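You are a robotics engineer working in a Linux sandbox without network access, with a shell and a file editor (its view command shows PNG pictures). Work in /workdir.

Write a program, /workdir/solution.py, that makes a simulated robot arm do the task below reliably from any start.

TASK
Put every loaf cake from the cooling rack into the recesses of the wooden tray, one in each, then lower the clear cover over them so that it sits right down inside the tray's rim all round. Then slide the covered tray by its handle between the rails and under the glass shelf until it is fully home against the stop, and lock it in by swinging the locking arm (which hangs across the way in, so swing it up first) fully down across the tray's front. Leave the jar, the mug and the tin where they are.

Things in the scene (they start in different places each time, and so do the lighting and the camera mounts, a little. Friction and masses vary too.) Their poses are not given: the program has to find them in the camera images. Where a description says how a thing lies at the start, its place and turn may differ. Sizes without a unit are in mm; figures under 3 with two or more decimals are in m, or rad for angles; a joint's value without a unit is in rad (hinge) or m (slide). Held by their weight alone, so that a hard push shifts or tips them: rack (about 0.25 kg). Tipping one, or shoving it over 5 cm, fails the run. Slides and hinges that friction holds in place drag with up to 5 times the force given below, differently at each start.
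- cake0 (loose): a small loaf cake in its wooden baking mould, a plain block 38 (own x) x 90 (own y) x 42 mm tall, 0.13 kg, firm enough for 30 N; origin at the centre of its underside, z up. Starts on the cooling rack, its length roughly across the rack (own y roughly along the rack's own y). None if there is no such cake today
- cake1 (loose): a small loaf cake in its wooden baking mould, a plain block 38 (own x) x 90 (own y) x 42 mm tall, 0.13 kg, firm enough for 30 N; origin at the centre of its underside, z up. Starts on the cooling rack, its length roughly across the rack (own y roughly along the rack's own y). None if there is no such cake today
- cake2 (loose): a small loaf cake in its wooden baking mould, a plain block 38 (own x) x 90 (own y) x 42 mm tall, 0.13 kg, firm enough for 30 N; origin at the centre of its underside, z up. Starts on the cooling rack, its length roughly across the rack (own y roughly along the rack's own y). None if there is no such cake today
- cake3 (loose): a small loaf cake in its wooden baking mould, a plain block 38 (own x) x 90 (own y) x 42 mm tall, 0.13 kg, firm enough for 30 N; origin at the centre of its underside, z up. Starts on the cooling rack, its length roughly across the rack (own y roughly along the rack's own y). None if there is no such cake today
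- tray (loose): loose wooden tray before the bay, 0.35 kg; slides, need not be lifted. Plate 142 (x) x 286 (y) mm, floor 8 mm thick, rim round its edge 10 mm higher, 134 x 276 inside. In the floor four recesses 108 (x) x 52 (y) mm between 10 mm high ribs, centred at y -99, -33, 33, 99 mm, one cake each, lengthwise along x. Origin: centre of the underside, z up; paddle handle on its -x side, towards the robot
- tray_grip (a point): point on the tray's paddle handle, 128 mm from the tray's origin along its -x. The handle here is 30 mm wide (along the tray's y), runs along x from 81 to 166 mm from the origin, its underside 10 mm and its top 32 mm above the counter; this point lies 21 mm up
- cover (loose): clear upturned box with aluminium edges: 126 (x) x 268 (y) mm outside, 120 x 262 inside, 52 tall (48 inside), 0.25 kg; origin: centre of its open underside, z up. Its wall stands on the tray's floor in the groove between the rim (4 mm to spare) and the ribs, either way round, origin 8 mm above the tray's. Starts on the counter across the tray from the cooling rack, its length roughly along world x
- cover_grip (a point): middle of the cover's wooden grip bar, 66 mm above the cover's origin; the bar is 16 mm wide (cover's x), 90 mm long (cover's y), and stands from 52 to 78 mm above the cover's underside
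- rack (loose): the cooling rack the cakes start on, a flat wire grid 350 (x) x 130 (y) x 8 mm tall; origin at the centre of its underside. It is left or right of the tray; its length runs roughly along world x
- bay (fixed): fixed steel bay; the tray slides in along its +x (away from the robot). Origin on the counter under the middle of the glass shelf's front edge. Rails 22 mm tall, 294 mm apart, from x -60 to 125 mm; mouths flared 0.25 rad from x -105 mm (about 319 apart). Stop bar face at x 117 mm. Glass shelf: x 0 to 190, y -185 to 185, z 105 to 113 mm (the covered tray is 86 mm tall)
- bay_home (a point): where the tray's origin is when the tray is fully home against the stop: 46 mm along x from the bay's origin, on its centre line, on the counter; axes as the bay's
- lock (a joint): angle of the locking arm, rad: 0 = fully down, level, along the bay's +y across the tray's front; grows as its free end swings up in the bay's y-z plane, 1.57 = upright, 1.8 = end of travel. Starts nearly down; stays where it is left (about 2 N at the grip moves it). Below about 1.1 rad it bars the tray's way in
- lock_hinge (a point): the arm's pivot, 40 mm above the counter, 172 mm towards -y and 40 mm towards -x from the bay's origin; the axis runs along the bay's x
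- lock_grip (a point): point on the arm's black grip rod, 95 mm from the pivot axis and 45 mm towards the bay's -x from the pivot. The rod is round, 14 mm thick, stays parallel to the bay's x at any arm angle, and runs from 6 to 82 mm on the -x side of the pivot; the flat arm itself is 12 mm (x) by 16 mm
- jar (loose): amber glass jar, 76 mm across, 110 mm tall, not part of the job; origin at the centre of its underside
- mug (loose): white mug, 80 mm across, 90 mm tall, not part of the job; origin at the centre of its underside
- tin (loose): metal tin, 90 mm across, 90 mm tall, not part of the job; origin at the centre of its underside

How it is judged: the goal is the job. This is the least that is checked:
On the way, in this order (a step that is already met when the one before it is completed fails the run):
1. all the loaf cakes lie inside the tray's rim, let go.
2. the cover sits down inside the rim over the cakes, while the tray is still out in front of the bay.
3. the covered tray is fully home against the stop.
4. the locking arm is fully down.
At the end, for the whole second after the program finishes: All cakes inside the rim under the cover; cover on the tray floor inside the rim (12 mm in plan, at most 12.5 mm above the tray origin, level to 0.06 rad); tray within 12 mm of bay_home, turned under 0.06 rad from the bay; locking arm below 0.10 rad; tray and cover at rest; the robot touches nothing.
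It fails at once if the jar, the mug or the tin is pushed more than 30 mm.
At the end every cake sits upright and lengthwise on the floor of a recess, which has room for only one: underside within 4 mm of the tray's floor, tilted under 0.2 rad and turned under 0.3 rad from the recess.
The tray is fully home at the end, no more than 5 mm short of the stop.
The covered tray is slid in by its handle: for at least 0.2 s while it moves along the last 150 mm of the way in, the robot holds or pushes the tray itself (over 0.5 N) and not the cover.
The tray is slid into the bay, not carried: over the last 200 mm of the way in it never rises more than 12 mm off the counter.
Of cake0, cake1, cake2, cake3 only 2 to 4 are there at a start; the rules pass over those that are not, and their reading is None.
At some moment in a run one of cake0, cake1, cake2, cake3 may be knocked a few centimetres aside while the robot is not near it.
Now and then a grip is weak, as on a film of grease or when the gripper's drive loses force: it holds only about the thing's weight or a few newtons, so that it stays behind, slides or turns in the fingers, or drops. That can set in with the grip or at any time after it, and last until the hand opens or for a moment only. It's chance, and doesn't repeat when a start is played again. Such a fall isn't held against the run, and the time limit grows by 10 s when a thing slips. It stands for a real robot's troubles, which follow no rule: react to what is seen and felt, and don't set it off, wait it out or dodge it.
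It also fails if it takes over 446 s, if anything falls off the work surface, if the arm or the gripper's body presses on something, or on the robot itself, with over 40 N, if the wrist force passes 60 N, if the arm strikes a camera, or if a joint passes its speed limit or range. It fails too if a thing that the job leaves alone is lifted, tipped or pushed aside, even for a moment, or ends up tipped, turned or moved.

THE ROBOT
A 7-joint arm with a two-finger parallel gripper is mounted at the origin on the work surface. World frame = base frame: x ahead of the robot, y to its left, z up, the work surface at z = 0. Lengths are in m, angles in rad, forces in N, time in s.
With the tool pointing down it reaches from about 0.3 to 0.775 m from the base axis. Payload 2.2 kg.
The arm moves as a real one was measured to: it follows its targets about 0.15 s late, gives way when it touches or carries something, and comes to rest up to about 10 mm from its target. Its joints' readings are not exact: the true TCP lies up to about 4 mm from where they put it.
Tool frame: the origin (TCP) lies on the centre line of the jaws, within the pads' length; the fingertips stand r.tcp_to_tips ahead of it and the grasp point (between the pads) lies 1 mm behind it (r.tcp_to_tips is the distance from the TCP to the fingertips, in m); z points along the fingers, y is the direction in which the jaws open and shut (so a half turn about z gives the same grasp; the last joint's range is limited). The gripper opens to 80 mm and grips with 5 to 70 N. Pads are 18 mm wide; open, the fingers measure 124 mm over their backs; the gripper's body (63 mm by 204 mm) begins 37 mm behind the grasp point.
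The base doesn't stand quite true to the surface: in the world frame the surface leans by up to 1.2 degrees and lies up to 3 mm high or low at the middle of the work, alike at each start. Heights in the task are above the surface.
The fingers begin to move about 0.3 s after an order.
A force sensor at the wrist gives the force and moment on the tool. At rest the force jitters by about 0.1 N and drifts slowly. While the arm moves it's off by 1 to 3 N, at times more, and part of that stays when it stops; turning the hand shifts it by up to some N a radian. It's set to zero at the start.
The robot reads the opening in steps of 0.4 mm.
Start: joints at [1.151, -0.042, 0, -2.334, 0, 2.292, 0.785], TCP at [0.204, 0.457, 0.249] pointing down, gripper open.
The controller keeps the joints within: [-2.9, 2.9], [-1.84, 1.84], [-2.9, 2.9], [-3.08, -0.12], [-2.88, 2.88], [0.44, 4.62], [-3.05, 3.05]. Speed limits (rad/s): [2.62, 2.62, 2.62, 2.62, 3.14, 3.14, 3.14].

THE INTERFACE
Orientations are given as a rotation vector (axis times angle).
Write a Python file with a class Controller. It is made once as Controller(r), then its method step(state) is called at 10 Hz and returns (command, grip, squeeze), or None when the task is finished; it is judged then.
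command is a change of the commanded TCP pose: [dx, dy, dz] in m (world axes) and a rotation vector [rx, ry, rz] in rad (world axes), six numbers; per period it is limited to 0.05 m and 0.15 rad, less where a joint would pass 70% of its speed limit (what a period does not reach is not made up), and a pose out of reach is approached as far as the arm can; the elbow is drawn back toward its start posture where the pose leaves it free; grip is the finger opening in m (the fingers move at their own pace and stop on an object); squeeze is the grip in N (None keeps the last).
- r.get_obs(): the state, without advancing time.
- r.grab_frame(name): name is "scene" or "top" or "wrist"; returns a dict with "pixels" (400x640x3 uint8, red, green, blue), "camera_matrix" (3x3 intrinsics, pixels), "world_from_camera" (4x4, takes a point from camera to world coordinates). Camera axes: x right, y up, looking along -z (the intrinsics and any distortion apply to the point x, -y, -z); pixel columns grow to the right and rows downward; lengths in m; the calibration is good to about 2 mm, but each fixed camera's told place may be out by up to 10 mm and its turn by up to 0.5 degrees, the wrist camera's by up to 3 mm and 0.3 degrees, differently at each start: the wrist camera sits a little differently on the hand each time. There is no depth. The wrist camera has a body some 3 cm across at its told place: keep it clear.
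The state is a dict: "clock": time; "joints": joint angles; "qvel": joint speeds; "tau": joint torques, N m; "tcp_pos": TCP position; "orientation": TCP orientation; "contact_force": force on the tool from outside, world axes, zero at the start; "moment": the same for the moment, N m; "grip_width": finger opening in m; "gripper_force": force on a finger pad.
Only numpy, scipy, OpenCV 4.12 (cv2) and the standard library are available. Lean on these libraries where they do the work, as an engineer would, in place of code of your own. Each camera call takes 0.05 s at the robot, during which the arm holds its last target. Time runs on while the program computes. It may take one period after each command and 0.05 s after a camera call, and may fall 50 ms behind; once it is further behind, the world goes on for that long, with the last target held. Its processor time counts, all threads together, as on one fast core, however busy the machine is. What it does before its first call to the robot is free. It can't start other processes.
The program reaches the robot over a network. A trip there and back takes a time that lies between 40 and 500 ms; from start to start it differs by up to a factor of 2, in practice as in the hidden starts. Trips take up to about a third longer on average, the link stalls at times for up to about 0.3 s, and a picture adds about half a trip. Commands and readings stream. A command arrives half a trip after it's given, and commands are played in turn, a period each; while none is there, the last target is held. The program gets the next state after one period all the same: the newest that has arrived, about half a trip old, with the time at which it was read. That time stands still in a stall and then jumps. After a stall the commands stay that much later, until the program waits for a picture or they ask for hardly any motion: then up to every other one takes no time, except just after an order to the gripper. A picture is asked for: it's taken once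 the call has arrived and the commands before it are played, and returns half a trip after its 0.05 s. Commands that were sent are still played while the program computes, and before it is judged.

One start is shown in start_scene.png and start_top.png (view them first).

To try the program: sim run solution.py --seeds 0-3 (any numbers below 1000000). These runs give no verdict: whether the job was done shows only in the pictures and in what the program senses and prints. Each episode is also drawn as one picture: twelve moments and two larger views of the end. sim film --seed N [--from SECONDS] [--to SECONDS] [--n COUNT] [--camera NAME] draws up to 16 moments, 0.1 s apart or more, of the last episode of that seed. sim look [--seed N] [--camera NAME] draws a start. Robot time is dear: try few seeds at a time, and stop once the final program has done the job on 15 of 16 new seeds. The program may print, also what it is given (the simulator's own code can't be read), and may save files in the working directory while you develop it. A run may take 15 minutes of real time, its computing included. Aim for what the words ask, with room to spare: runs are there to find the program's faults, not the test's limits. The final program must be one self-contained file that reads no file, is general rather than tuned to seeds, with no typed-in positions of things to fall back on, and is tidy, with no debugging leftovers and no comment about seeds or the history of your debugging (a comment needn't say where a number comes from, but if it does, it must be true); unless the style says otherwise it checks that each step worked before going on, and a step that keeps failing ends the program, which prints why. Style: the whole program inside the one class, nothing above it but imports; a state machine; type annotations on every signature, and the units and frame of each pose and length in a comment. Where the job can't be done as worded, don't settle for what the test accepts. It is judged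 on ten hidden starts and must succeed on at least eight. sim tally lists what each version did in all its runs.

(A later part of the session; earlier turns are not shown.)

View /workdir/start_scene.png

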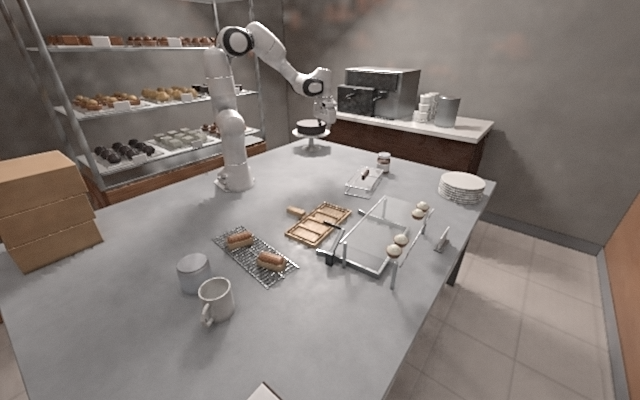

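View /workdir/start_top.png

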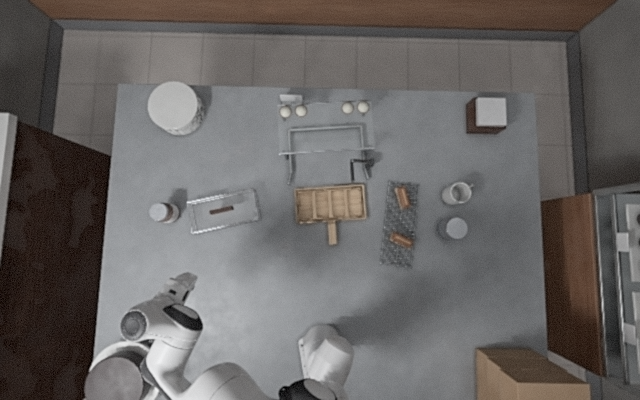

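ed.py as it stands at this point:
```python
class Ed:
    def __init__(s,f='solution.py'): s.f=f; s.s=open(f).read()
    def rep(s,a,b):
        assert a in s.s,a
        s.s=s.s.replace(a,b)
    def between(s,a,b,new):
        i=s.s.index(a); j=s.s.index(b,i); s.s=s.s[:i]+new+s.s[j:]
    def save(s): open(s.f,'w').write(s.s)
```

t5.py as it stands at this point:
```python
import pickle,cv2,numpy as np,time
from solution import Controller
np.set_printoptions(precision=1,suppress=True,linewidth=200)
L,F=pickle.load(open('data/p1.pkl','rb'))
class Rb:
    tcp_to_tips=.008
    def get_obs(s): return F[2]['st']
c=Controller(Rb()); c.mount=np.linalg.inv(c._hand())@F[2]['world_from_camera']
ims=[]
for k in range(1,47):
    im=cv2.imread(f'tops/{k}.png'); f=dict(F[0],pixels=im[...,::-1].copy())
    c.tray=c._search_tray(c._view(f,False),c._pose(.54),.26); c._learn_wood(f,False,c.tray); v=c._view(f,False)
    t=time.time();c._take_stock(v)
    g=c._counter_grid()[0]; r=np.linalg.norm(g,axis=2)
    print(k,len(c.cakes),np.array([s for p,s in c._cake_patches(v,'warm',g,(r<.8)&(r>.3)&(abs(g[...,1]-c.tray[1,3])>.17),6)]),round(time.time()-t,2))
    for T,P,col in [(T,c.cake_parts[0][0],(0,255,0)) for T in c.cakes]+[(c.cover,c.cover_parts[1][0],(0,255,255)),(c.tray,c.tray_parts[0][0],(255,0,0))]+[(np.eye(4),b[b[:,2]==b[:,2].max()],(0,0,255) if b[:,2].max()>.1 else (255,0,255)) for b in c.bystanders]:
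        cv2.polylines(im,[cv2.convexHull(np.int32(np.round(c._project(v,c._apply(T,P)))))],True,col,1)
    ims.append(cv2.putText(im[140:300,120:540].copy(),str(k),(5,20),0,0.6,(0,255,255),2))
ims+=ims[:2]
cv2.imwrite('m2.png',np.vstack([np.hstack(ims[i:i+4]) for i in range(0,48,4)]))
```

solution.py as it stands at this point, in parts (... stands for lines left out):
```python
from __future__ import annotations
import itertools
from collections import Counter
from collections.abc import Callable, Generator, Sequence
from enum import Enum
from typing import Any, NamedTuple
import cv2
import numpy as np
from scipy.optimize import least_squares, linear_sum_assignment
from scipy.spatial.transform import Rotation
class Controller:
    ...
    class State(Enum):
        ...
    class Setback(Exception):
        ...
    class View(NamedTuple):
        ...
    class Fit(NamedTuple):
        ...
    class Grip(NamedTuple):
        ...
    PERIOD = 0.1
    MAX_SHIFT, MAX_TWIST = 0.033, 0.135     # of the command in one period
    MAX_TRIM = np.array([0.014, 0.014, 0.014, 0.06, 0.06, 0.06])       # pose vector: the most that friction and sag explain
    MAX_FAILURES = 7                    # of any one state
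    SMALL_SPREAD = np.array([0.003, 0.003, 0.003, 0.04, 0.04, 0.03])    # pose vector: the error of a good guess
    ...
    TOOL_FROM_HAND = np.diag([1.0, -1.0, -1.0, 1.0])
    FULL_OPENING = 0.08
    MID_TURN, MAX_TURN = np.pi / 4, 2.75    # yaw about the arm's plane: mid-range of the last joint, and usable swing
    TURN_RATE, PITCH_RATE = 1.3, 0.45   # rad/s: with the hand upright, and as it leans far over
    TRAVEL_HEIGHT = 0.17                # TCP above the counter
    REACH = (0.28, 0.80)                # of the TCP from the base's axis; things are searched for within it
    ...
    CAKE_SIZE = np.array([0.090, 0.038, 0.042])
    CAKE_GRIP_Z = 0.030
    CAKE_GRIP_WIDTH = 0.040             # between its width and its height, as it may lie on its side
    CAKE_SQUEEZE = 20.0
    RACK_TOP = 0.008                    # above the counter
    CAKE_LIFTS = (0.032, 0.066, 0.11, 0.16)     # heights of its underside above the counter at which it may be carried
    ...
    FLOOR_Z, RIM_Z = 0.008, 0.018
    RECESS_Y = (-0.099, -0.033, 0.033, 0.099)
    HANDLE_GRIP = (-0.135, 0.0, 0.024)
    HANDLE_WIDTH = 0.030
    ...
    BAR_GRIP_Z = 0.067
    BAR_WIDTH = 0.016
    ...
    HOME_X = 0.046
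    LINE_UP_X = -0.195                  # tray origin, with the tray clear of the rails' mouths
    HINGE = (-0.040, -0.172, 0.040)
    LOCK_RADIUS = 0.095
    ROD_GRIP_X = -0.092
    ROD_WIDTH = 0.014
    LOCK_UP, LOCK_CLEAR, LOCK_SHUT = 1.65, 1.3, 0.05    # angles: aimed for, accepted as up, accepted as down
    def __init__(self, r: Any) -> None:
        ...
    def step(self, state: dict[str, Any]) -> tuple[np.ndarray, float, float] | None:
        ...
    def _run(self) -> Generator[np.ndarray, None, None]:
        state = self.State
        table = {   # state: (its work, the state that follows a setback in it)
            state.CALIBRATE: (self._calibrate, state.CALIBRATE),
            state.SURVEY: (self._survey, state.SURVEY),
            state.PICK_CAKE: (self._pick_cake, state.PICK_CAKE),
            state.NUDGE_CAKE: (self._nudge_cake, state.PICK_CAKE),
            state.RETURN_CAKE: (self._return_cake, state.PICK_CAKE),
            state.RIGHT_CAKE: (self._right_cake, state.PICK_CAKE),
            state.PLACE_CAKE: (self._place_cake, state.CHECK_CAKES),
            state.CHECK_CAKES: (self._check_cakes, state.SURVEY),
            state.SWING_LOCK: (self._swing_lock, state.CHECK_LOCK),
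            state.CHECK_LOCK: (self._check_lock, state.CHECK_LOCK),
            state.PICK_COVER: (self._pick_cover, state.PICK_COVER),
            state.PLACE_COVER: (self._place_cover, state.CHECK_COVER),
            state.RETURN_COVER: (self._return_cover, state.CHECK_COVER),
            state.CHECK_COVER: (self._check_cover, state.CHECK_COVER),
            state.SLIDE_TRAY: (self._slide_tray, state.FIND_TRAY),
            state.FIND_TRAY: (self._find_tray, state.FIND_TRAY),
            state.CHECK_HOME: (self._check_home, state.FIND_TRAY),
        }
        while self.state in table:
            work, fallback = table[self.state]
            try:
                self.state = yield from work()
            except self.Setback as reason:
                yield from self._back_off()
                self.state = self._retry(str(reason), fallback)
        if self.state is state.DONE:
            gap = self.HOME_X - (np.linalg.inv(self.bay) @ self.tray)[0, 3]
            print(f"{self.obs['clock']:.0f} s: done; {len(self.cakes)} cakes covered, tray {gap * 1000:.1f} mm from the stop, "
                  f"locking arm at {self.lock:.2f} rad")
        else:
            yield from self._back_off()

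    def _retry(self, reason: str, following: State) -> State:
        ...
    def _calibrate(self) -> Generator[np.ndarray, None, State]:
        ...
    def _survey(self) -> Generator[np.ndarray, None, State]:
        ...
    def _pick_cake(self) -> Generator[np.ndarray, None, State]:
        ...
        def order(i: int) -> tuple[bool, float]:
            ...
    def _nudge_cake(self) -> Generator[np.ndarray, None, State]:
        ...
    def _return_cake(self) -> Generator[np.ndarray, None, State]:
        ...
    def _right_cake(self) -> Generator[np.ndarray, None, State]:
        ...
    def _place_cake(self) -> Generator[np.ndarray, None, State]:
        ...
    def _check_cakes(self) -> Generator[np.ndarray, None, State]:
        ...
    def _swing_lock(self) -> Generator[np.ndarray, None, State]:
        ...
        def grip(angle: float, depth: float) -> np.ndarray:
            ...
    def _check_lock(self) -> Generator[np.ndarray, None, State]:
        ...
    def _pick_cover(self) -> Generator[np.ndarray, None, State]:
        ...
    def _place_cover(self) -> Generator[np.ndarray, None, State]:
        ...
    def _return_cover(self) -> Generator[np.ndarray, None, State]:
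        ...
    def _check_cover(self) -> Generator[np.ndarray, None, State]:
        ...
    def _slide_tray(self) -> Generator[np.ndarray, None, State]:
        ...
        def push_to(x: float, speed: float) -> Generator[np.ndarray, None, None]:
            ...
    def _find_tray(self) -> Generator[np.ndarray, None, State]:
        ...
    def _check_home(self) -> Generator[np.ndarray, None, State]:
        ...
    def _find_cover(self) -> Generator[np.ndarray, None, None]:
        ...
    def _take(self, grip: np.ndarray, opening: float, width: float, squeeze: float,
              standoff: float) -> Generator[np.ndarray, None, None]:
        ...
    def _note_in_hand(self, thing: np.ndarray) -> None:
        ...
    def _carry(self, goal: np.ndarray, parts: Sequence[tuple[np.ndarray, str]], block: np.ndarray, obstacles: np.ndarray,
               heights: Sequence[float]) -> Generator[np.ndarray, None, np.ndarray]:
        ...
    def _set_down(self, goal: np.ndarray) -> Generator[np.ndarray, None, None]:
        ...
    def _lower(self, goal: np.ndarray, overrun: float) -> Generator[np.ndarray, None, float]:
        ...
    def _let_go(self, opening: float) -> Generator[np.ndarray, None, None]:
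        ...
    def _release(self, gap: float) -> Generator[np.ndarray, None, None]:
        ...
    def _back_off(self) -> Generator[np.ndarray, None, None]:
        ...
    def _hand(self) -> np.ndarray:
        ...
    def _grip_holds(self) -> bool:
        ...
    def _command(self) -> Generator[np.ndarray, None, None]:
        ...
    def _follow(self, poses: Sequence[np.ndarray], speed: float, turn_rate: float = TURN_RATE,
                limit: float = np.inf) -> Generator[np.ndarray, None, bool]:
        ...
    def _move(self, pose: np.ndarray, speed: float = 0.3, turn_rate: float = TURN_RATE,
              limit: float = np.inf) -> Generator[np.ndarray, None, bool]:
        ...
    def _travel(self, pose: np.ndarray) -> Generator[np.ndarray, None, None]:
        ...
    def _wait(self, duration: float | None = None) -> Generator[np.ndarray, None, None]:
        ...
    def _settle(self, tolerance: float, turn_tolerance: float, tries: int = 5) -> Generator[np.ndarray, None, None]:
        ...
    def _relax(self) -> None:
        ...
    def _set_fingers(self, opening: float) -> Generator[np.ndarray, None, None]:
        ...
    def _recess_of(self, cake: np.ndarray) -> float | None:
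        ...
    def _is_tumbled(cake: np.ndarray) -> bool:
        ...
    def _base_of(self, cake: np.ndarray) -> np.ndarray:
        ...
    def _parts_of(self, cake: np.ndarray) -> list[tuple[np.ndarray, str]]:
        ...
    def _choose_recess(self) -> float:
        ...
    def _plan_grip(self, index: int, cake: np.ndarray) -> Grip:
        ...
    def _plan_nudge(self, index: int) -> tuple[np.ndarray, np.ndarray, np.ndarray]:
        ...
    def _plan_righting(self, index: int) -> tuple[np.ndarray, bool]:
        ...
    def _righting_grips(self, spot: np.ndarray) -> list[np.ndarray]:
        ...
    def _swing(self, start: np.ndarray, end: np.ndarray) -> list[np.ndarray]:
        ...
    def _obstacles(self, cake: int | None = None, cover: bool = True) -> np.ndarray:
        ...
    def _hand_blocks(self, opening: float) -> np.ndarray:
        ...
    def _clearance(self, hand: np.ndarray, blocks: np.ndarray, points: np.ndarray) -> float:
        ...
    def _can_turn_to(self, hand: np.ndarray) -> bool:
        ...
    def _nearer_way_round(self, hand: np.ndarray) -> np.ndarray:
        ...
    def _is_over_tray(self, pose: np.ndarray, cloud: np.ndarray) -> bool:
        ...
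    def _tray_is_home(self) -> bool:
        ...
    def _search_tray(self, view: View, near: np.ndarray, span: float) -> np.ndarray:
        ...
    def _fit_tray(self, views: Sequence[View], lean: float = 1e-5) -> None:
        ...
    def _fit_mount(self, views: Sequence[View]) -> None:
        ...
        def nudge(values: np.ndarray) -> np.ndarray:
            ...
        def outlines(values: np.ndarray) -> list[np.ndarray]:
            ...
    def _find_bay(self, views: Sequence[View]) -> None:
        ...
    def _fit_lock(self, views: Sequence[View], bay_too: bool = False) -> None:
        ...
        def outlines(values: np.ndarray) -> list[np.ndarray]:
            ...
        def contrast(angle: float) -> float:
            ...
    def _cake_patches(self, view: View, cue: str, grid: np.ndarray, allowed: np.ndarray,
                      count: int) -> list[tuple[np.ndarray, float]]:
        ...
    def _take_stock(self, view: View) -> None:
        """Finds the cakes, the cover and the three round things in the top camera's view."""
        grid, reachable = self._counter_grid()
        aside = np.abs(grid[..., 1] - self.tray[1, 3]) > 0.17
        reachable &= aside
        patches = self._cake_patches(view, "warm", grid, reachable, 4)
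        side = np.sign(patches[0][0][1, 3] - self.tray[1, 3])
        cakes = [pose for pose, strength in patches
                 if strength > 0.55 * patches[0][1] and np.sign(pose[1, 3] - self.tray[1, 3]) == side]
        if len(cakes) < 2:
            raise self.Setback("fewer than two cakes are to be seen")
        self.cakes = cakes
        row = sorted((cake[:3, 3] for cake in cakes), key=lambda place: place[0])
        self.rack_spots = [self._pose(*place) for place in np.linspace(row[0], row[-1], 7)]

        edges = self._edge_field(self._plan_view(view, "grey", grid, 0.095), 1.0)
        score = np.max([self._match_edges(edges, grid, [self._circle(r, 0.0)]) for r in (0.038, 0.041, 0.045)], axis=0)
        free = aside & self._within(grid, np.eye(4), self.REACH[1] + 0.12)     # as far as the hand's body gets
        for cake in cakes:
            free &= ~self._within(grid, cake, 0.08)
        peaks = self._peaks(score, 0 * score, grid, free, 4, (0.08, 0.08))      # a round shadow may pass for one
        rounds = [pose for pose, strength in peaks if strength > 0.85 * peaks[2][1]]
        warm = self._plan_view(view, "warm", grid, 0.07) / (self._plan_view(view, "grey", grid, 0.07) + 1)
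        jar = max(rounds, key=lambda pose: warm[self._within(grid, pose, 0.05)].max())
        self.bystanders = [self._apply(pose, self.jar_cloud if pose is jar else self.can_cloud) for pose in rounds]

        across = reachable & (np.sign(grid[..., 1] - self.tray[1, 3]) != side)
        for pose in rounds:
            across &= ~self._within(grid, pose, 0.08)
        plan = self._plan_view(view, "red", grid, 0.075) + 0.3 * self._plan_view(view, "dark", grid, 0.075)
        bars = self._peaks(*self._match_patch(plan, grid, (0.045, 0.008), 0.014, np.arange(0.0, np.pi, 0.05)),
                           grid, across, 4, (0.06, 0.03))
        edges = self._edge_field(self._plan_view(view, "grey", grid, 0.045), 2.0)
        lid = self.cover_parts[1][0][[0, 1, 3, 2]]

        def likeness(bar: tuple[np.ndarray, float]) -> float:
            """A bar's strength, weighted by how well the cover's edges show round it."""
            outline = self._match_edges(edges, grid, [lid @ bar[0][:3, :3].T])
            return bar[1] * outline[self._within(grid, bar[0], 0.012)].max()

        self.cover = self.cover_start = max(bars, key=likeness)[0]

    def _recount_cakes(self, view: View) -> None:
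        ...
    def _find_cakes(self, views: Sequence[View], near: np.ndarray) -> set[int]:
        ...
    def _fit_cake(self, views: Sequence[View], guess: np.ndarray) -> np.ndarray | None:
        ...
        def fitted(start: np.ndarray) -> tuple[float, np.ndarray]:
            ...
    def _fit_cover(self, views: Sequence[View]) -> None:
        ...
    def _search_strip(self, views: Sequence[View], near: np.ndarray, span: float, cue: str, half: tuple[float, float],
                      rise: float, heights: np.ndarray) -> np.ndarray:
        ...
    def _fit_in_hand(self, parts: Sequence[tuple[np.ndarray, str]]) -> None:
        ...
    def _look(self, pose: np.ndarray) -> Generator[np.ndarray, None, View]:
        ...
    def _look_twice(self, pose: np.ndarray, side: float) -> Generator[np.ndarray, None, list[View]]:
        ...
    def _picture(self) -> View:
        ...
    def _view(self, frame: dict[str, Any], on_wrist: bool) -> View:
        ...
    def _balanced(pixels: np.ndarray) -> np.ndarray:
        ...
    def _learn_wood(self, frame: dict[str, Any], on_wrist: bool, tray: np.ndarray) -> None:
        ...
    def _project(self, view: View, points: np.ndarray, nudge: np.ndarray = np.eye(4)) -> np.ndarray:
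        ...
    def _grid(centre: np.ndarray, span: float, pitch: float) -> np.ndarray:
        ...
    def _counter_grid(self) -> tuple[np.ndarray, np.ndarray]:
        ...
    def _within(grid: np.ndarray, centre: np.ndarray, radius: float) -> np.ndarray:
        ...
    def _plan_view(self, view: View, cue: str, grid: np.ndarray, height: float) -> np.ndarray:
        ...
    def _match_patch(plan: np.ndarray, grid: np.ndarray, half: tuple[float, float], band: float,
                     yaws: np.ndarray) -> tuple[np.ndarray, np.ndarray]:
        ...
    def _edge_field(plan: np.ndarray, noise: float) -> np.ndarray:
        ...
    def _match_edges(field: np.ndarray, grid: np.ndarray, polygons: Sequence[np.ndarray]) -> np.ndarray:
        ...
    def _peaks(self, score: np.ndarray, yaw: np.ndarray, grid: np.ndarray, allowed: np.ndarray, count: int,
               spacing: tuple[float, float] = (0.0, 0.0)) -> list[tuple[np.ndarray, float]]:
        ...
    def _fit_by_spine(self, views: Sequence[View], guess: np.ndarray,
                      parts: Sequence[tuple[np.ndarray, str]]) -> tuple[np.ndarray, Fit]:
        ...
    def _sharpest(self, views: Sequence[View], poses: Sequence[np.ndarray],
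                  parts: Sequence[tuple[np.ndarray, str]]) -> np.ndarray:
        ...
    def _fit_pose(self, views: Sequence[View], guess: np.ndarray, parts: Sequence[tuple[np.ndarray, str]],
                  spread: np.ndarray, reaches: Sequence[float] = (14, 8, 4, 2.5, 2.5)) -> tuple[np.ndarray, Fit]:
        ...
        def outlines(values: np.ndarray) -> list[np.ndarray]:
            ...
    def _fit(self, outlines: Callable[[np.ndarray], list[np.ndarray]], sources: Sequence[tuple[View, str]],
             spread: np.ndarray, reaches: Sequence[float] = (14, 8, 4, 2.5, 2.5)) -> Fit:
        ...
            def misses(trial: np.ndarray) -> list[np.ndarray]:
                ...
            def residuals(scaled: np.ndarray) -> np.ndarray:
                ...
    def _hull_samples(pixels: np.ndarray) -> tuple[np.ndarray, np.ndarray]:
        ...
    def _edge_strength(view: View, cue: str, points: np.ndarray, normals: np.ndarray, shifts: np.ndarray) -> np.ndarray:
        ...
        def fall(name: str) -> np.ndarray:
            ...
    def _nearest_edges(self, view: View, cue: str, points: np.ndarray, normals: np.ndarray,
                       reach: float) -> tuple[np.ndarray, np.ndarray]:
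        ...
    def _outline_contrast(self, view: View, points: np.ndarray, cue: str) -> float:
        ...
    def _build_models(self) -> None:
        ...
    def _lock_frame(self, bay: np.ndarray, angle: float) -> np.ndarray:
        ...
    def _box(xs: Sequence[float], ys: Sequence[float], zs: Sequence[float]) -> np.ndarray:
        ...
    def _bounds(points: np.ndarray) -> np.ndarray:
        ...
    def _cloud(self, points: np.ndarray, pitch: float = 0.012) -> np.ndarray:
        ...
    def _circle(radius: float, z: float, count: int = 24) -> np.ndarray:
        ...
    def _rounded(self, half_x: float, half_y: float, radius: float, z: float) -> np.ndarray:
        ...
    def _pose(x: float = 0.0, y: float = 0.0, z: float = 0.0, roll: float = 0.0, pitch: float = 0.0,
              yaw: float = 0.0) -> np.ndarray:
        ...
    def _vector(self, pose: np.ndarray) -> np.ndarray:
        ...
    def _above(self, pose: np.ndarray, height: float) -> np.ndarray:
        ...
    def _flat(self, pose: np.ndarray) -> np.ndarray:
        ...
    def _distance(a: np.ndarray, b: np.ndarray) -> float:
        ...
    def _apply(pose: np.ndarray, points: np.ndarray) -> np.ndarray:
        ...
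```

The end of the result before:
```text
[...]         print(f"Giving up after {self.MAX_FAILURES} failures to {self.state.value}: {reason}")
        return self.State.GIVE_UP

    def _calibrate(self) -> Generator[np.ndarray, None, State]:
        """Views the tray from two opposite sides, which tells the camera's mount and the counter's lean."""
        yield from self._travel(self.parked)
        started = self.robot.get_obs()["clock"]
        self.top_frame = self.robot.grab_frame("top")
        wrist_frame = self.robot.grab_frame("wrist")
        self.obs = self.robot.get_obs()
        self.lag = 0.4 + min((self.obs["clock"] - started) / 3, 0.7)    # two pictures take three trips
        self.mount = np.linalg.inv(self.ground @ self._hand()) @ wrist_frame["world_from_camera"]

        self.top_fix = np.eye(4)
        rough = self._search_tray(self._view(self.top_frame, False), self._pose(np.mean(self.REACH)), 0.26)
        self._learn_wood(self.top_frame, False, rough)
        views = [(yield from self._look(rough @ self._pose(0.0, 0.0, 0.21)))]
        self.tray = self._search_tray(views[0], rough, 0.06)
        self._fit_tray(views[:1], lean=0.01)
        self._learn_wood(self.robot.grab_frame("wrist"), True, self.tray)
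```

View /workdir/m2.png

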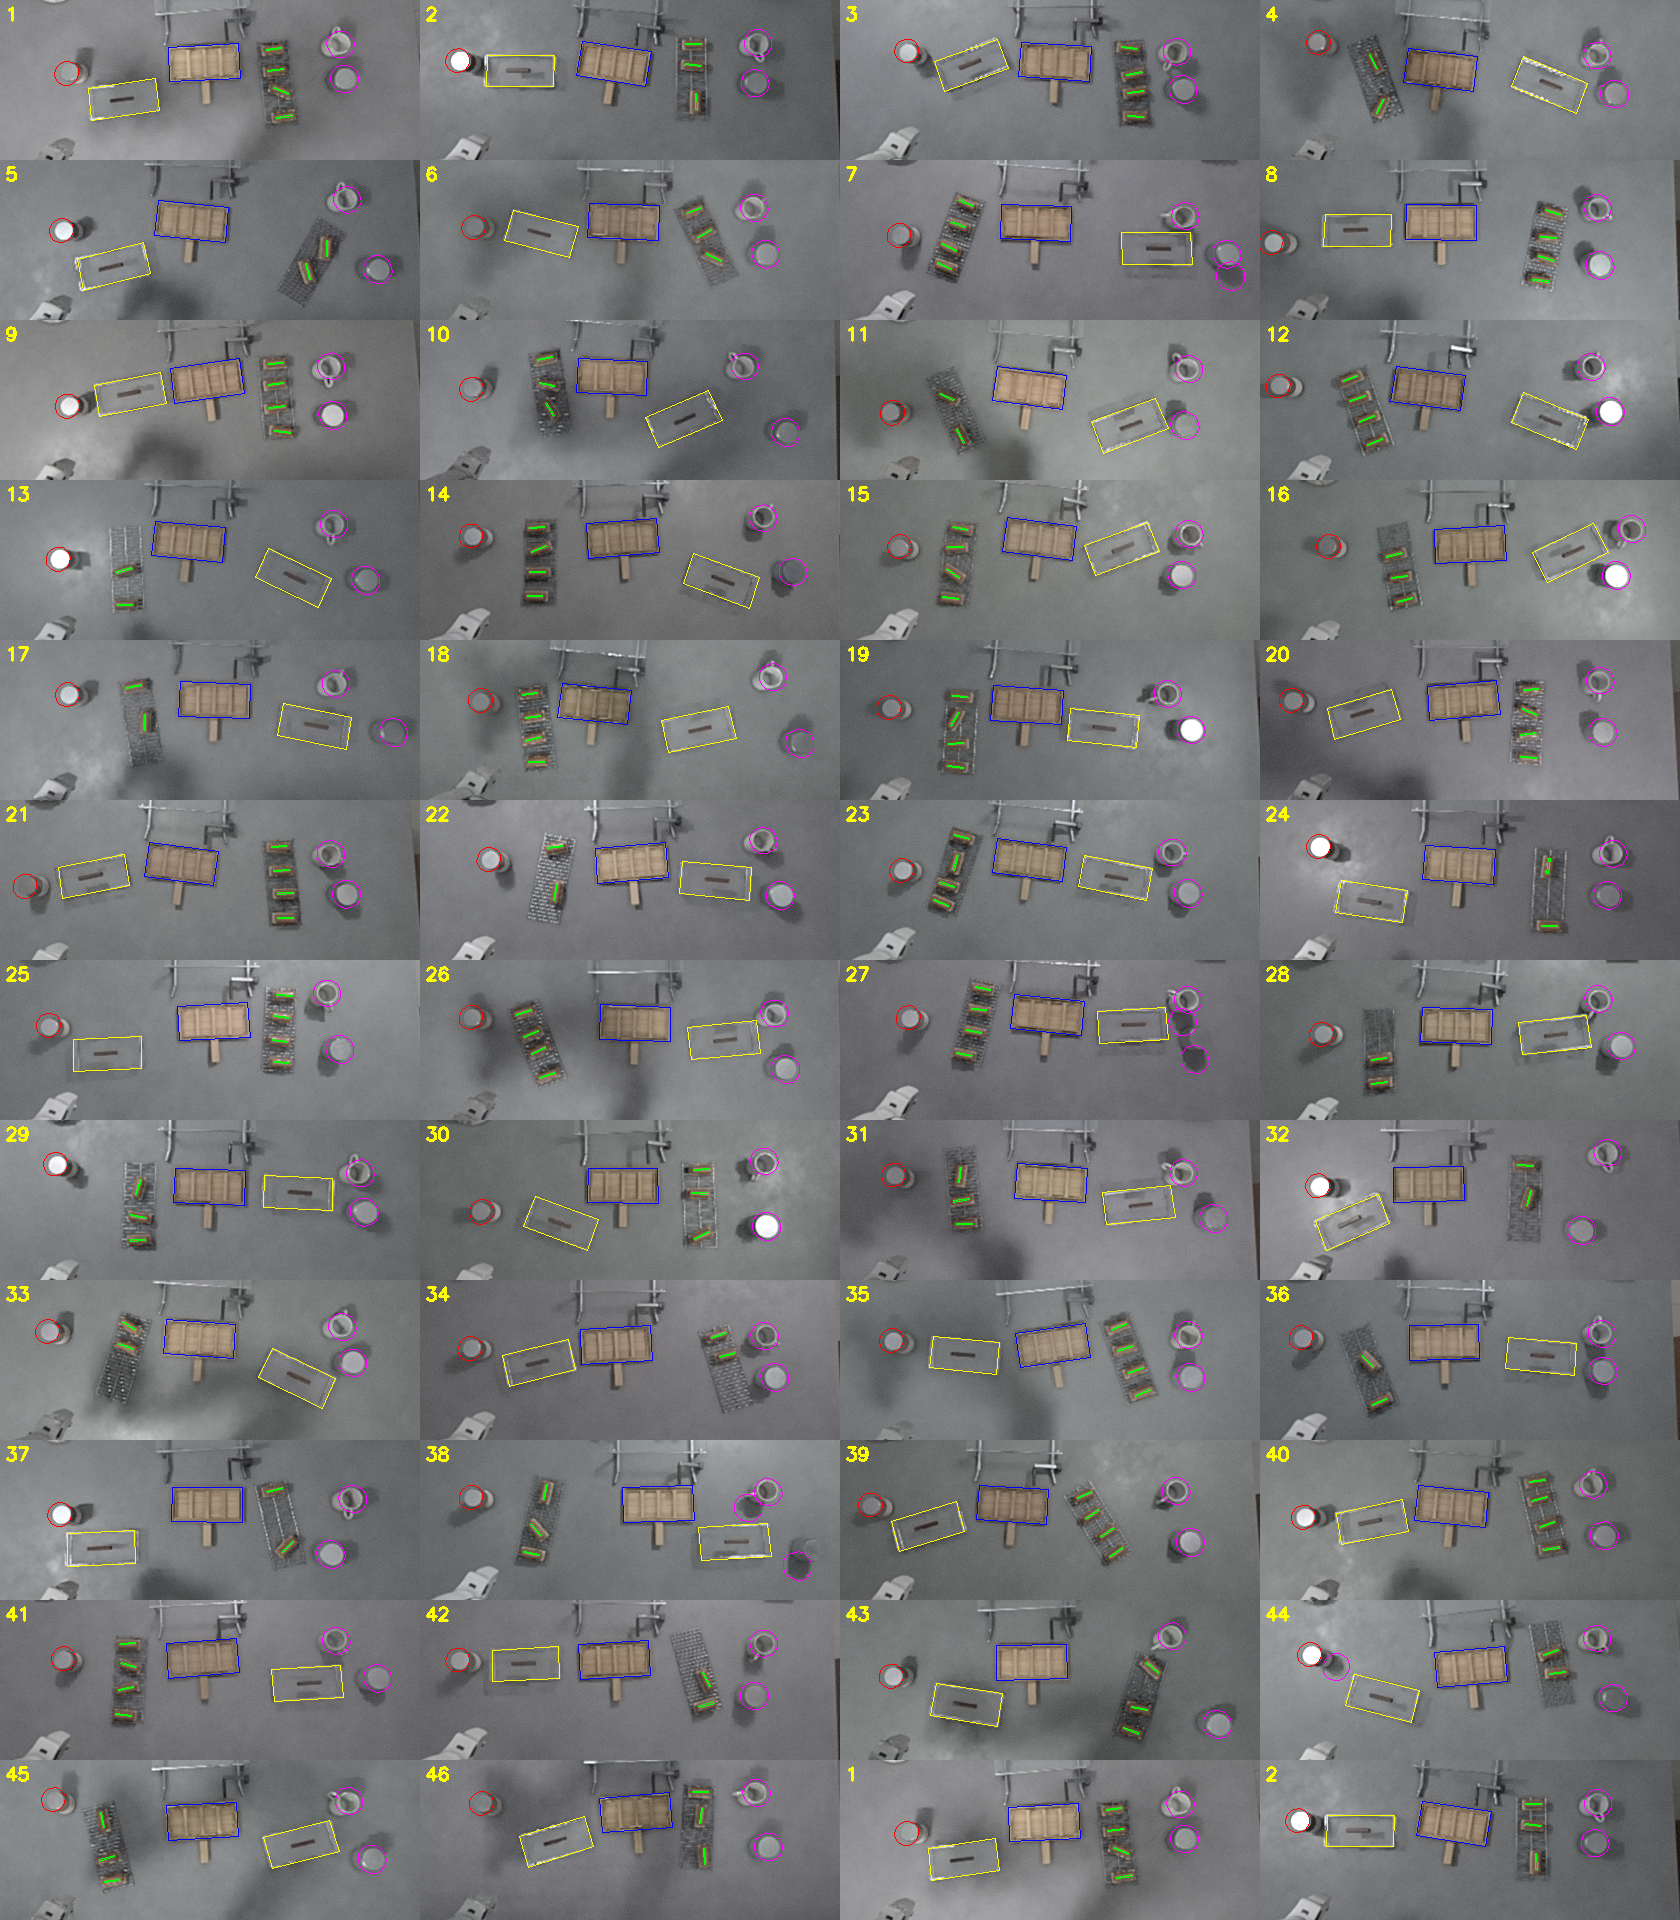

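```bash
cd /workdir && python3 - <<'E'
from ed import Ed
e=Ed()
e.rep('''grid, free, 4, (0.08, 0.08))      # a round shadow may pass for one''','''grid, free, 5, (0.06, 0.06))      # a round shadow may pass for one''')
e.rep('''            print(f"{self.obs['clock']:.0f} s: done; {len(self.cakes)} cakes covered, tray {gap * 1000:.1f} mm from the stop, "
                  f"locking arm at {self.lock:.2f} rad")''','''            print(f"{self.obs['clock']:.0f} s: done; {len(self.cakes)} cakes covered, "
                  f"tray {gap * 1000:.1f} mm from the stop, locking arm at {self.lock:.2f} rad")''')
e.save()
E
python3 t5.py >/dev/null; python3 -c "
import cv2; i=cv2.imread('/workdir/m2.png'); cv2.imwrite('/workdir/m2.png',cv2.resize(i,None,fx=.8,fy=.8,interpolation=cv2.INTER_AREA))"
```

View /workdir/m2.png

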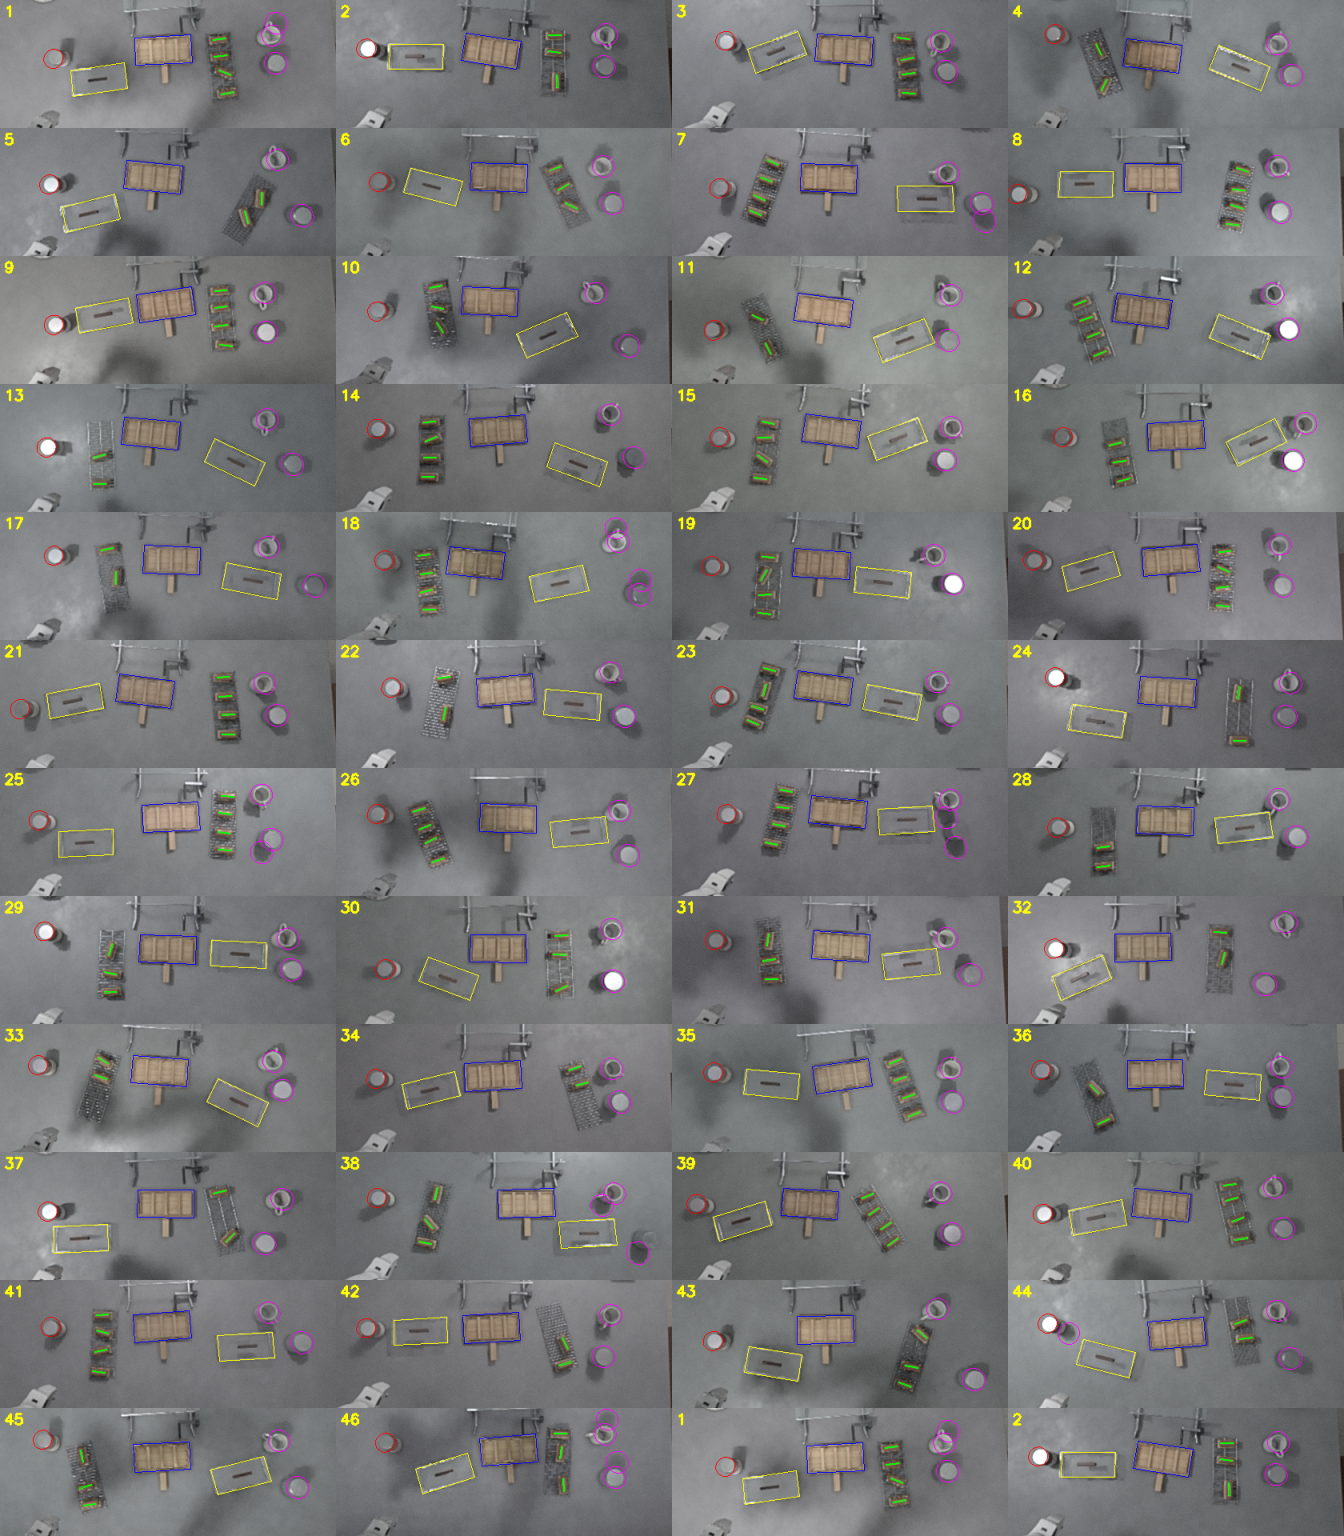

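```bash
cd /workdir && sim run solution.py --seeds 100-103
```

```text
seed 100: ran (196.42 s, 6.46 s of it while the program computed)
  peaks (forces smoothed over 0.04 s; joint_speed as a share of its limit): {'wrist_N': 35.74, 'joint_speed': 0.48}
  printed:
    148 s: trouble trying to slide the tray home: it jams
    152 s: trouble trying to check that the tray is home: it is not against the stop
    195 s: done; 2 cakes covered, tray 1.1 mm from the stop, locking arm at -0.01 rad
seed 101: ran (192.52 s, 7.25 s of it while the program computed)
  peaks (forces smoothed over 0.04 s; joint_speed as a share of its limit): {'wrist_N': 18.53, 'joint_speed': 0.51}
  printed:
    32 s: trouble trying to pick up a cake: the fingers shut to 38 mm with 10 N
    191 s: done; 2 cakes covered, tray 0.2 mm from the stop, locking arm at -0.02 rad
seed 102: ran (244.95 s, 10.86 s of it while the program computed)
  peaks (forces smoothed over 0.04 s; joint_speed as a share of its limit): {'wrist_N': 23.67, 'joint_speed': 0.52}
  printed:
    197 s: trouble trying to check the cover: the cover does not fit the pictures
    243 s: done; 4 cakes covered, tray 0.9 mm from the stop, locking arm at -0.03 rad
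seed 103: ran (213.5 s, 8.36 s of it while the program computed)
  peaks (forces smoothed over 0.04 s; joint_speed as a share of its limit): {'wrist_N': 22.41, 'joint_speed': 0.55}
  printed:
    212 s: done; 3 cakes covered, tray -1.1 mm from the stop, locking arm at -0.02 rad
seed 100 drawn, picture: /workdir/pics/film_21_100.png
seed 101 drawn, picture: /workdir/pics/film_21_101.png
seed 102 drawn, picture: /workdir/pics/film_21_102.png
seed 103 drawn, picture: /workdir/pics/film_21_103.png
4 run
```

```bash
cd /workdir && cat > ends.py <<'E'
import sys,cv2,numpy as np
I=[]
for p in sys.argv[1:]:
    im=cv2.imread(p); I.append(cv2.putText(np.hstack([im[675:,:600],cv2.resize(im[780:1010,690:1150],(900,450),interpolation=cv2.INTER_CUBIC)]),p[-7:-4],(5,45),0,.8,(0,255,255),2))
cv2.imwrite('m.png',np.vstack(I))
E
python3 ends.py pics/film_21_10[0-3].png; sim film --seed 100 --from 130 --to 150 --n 16 --camera wrist; sim tally | tail -3
```

View /workdir/m.png

View /workdir/pics/part_3_100.png

```text
picture: /workdir/pics/part_3_100.png
version 10, dev.py: 1 runs, on seeds 13; peak wrist force 20 N, highest fall 24 mm, largest shift of a thing to be left alone 0 mm
version 11, dev.py: 2 runs, on seeds 22,31; peak wrist force 21 N, highest fall 74 mm, largest shift of a thing to be left alone 0 mm
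version 12, solution.py as it stands: 4 runs, on seeds 100-103; peak wrist force 36 N, highest fall 1 mm, largest shift of a thing to be left alone 0 mm
```

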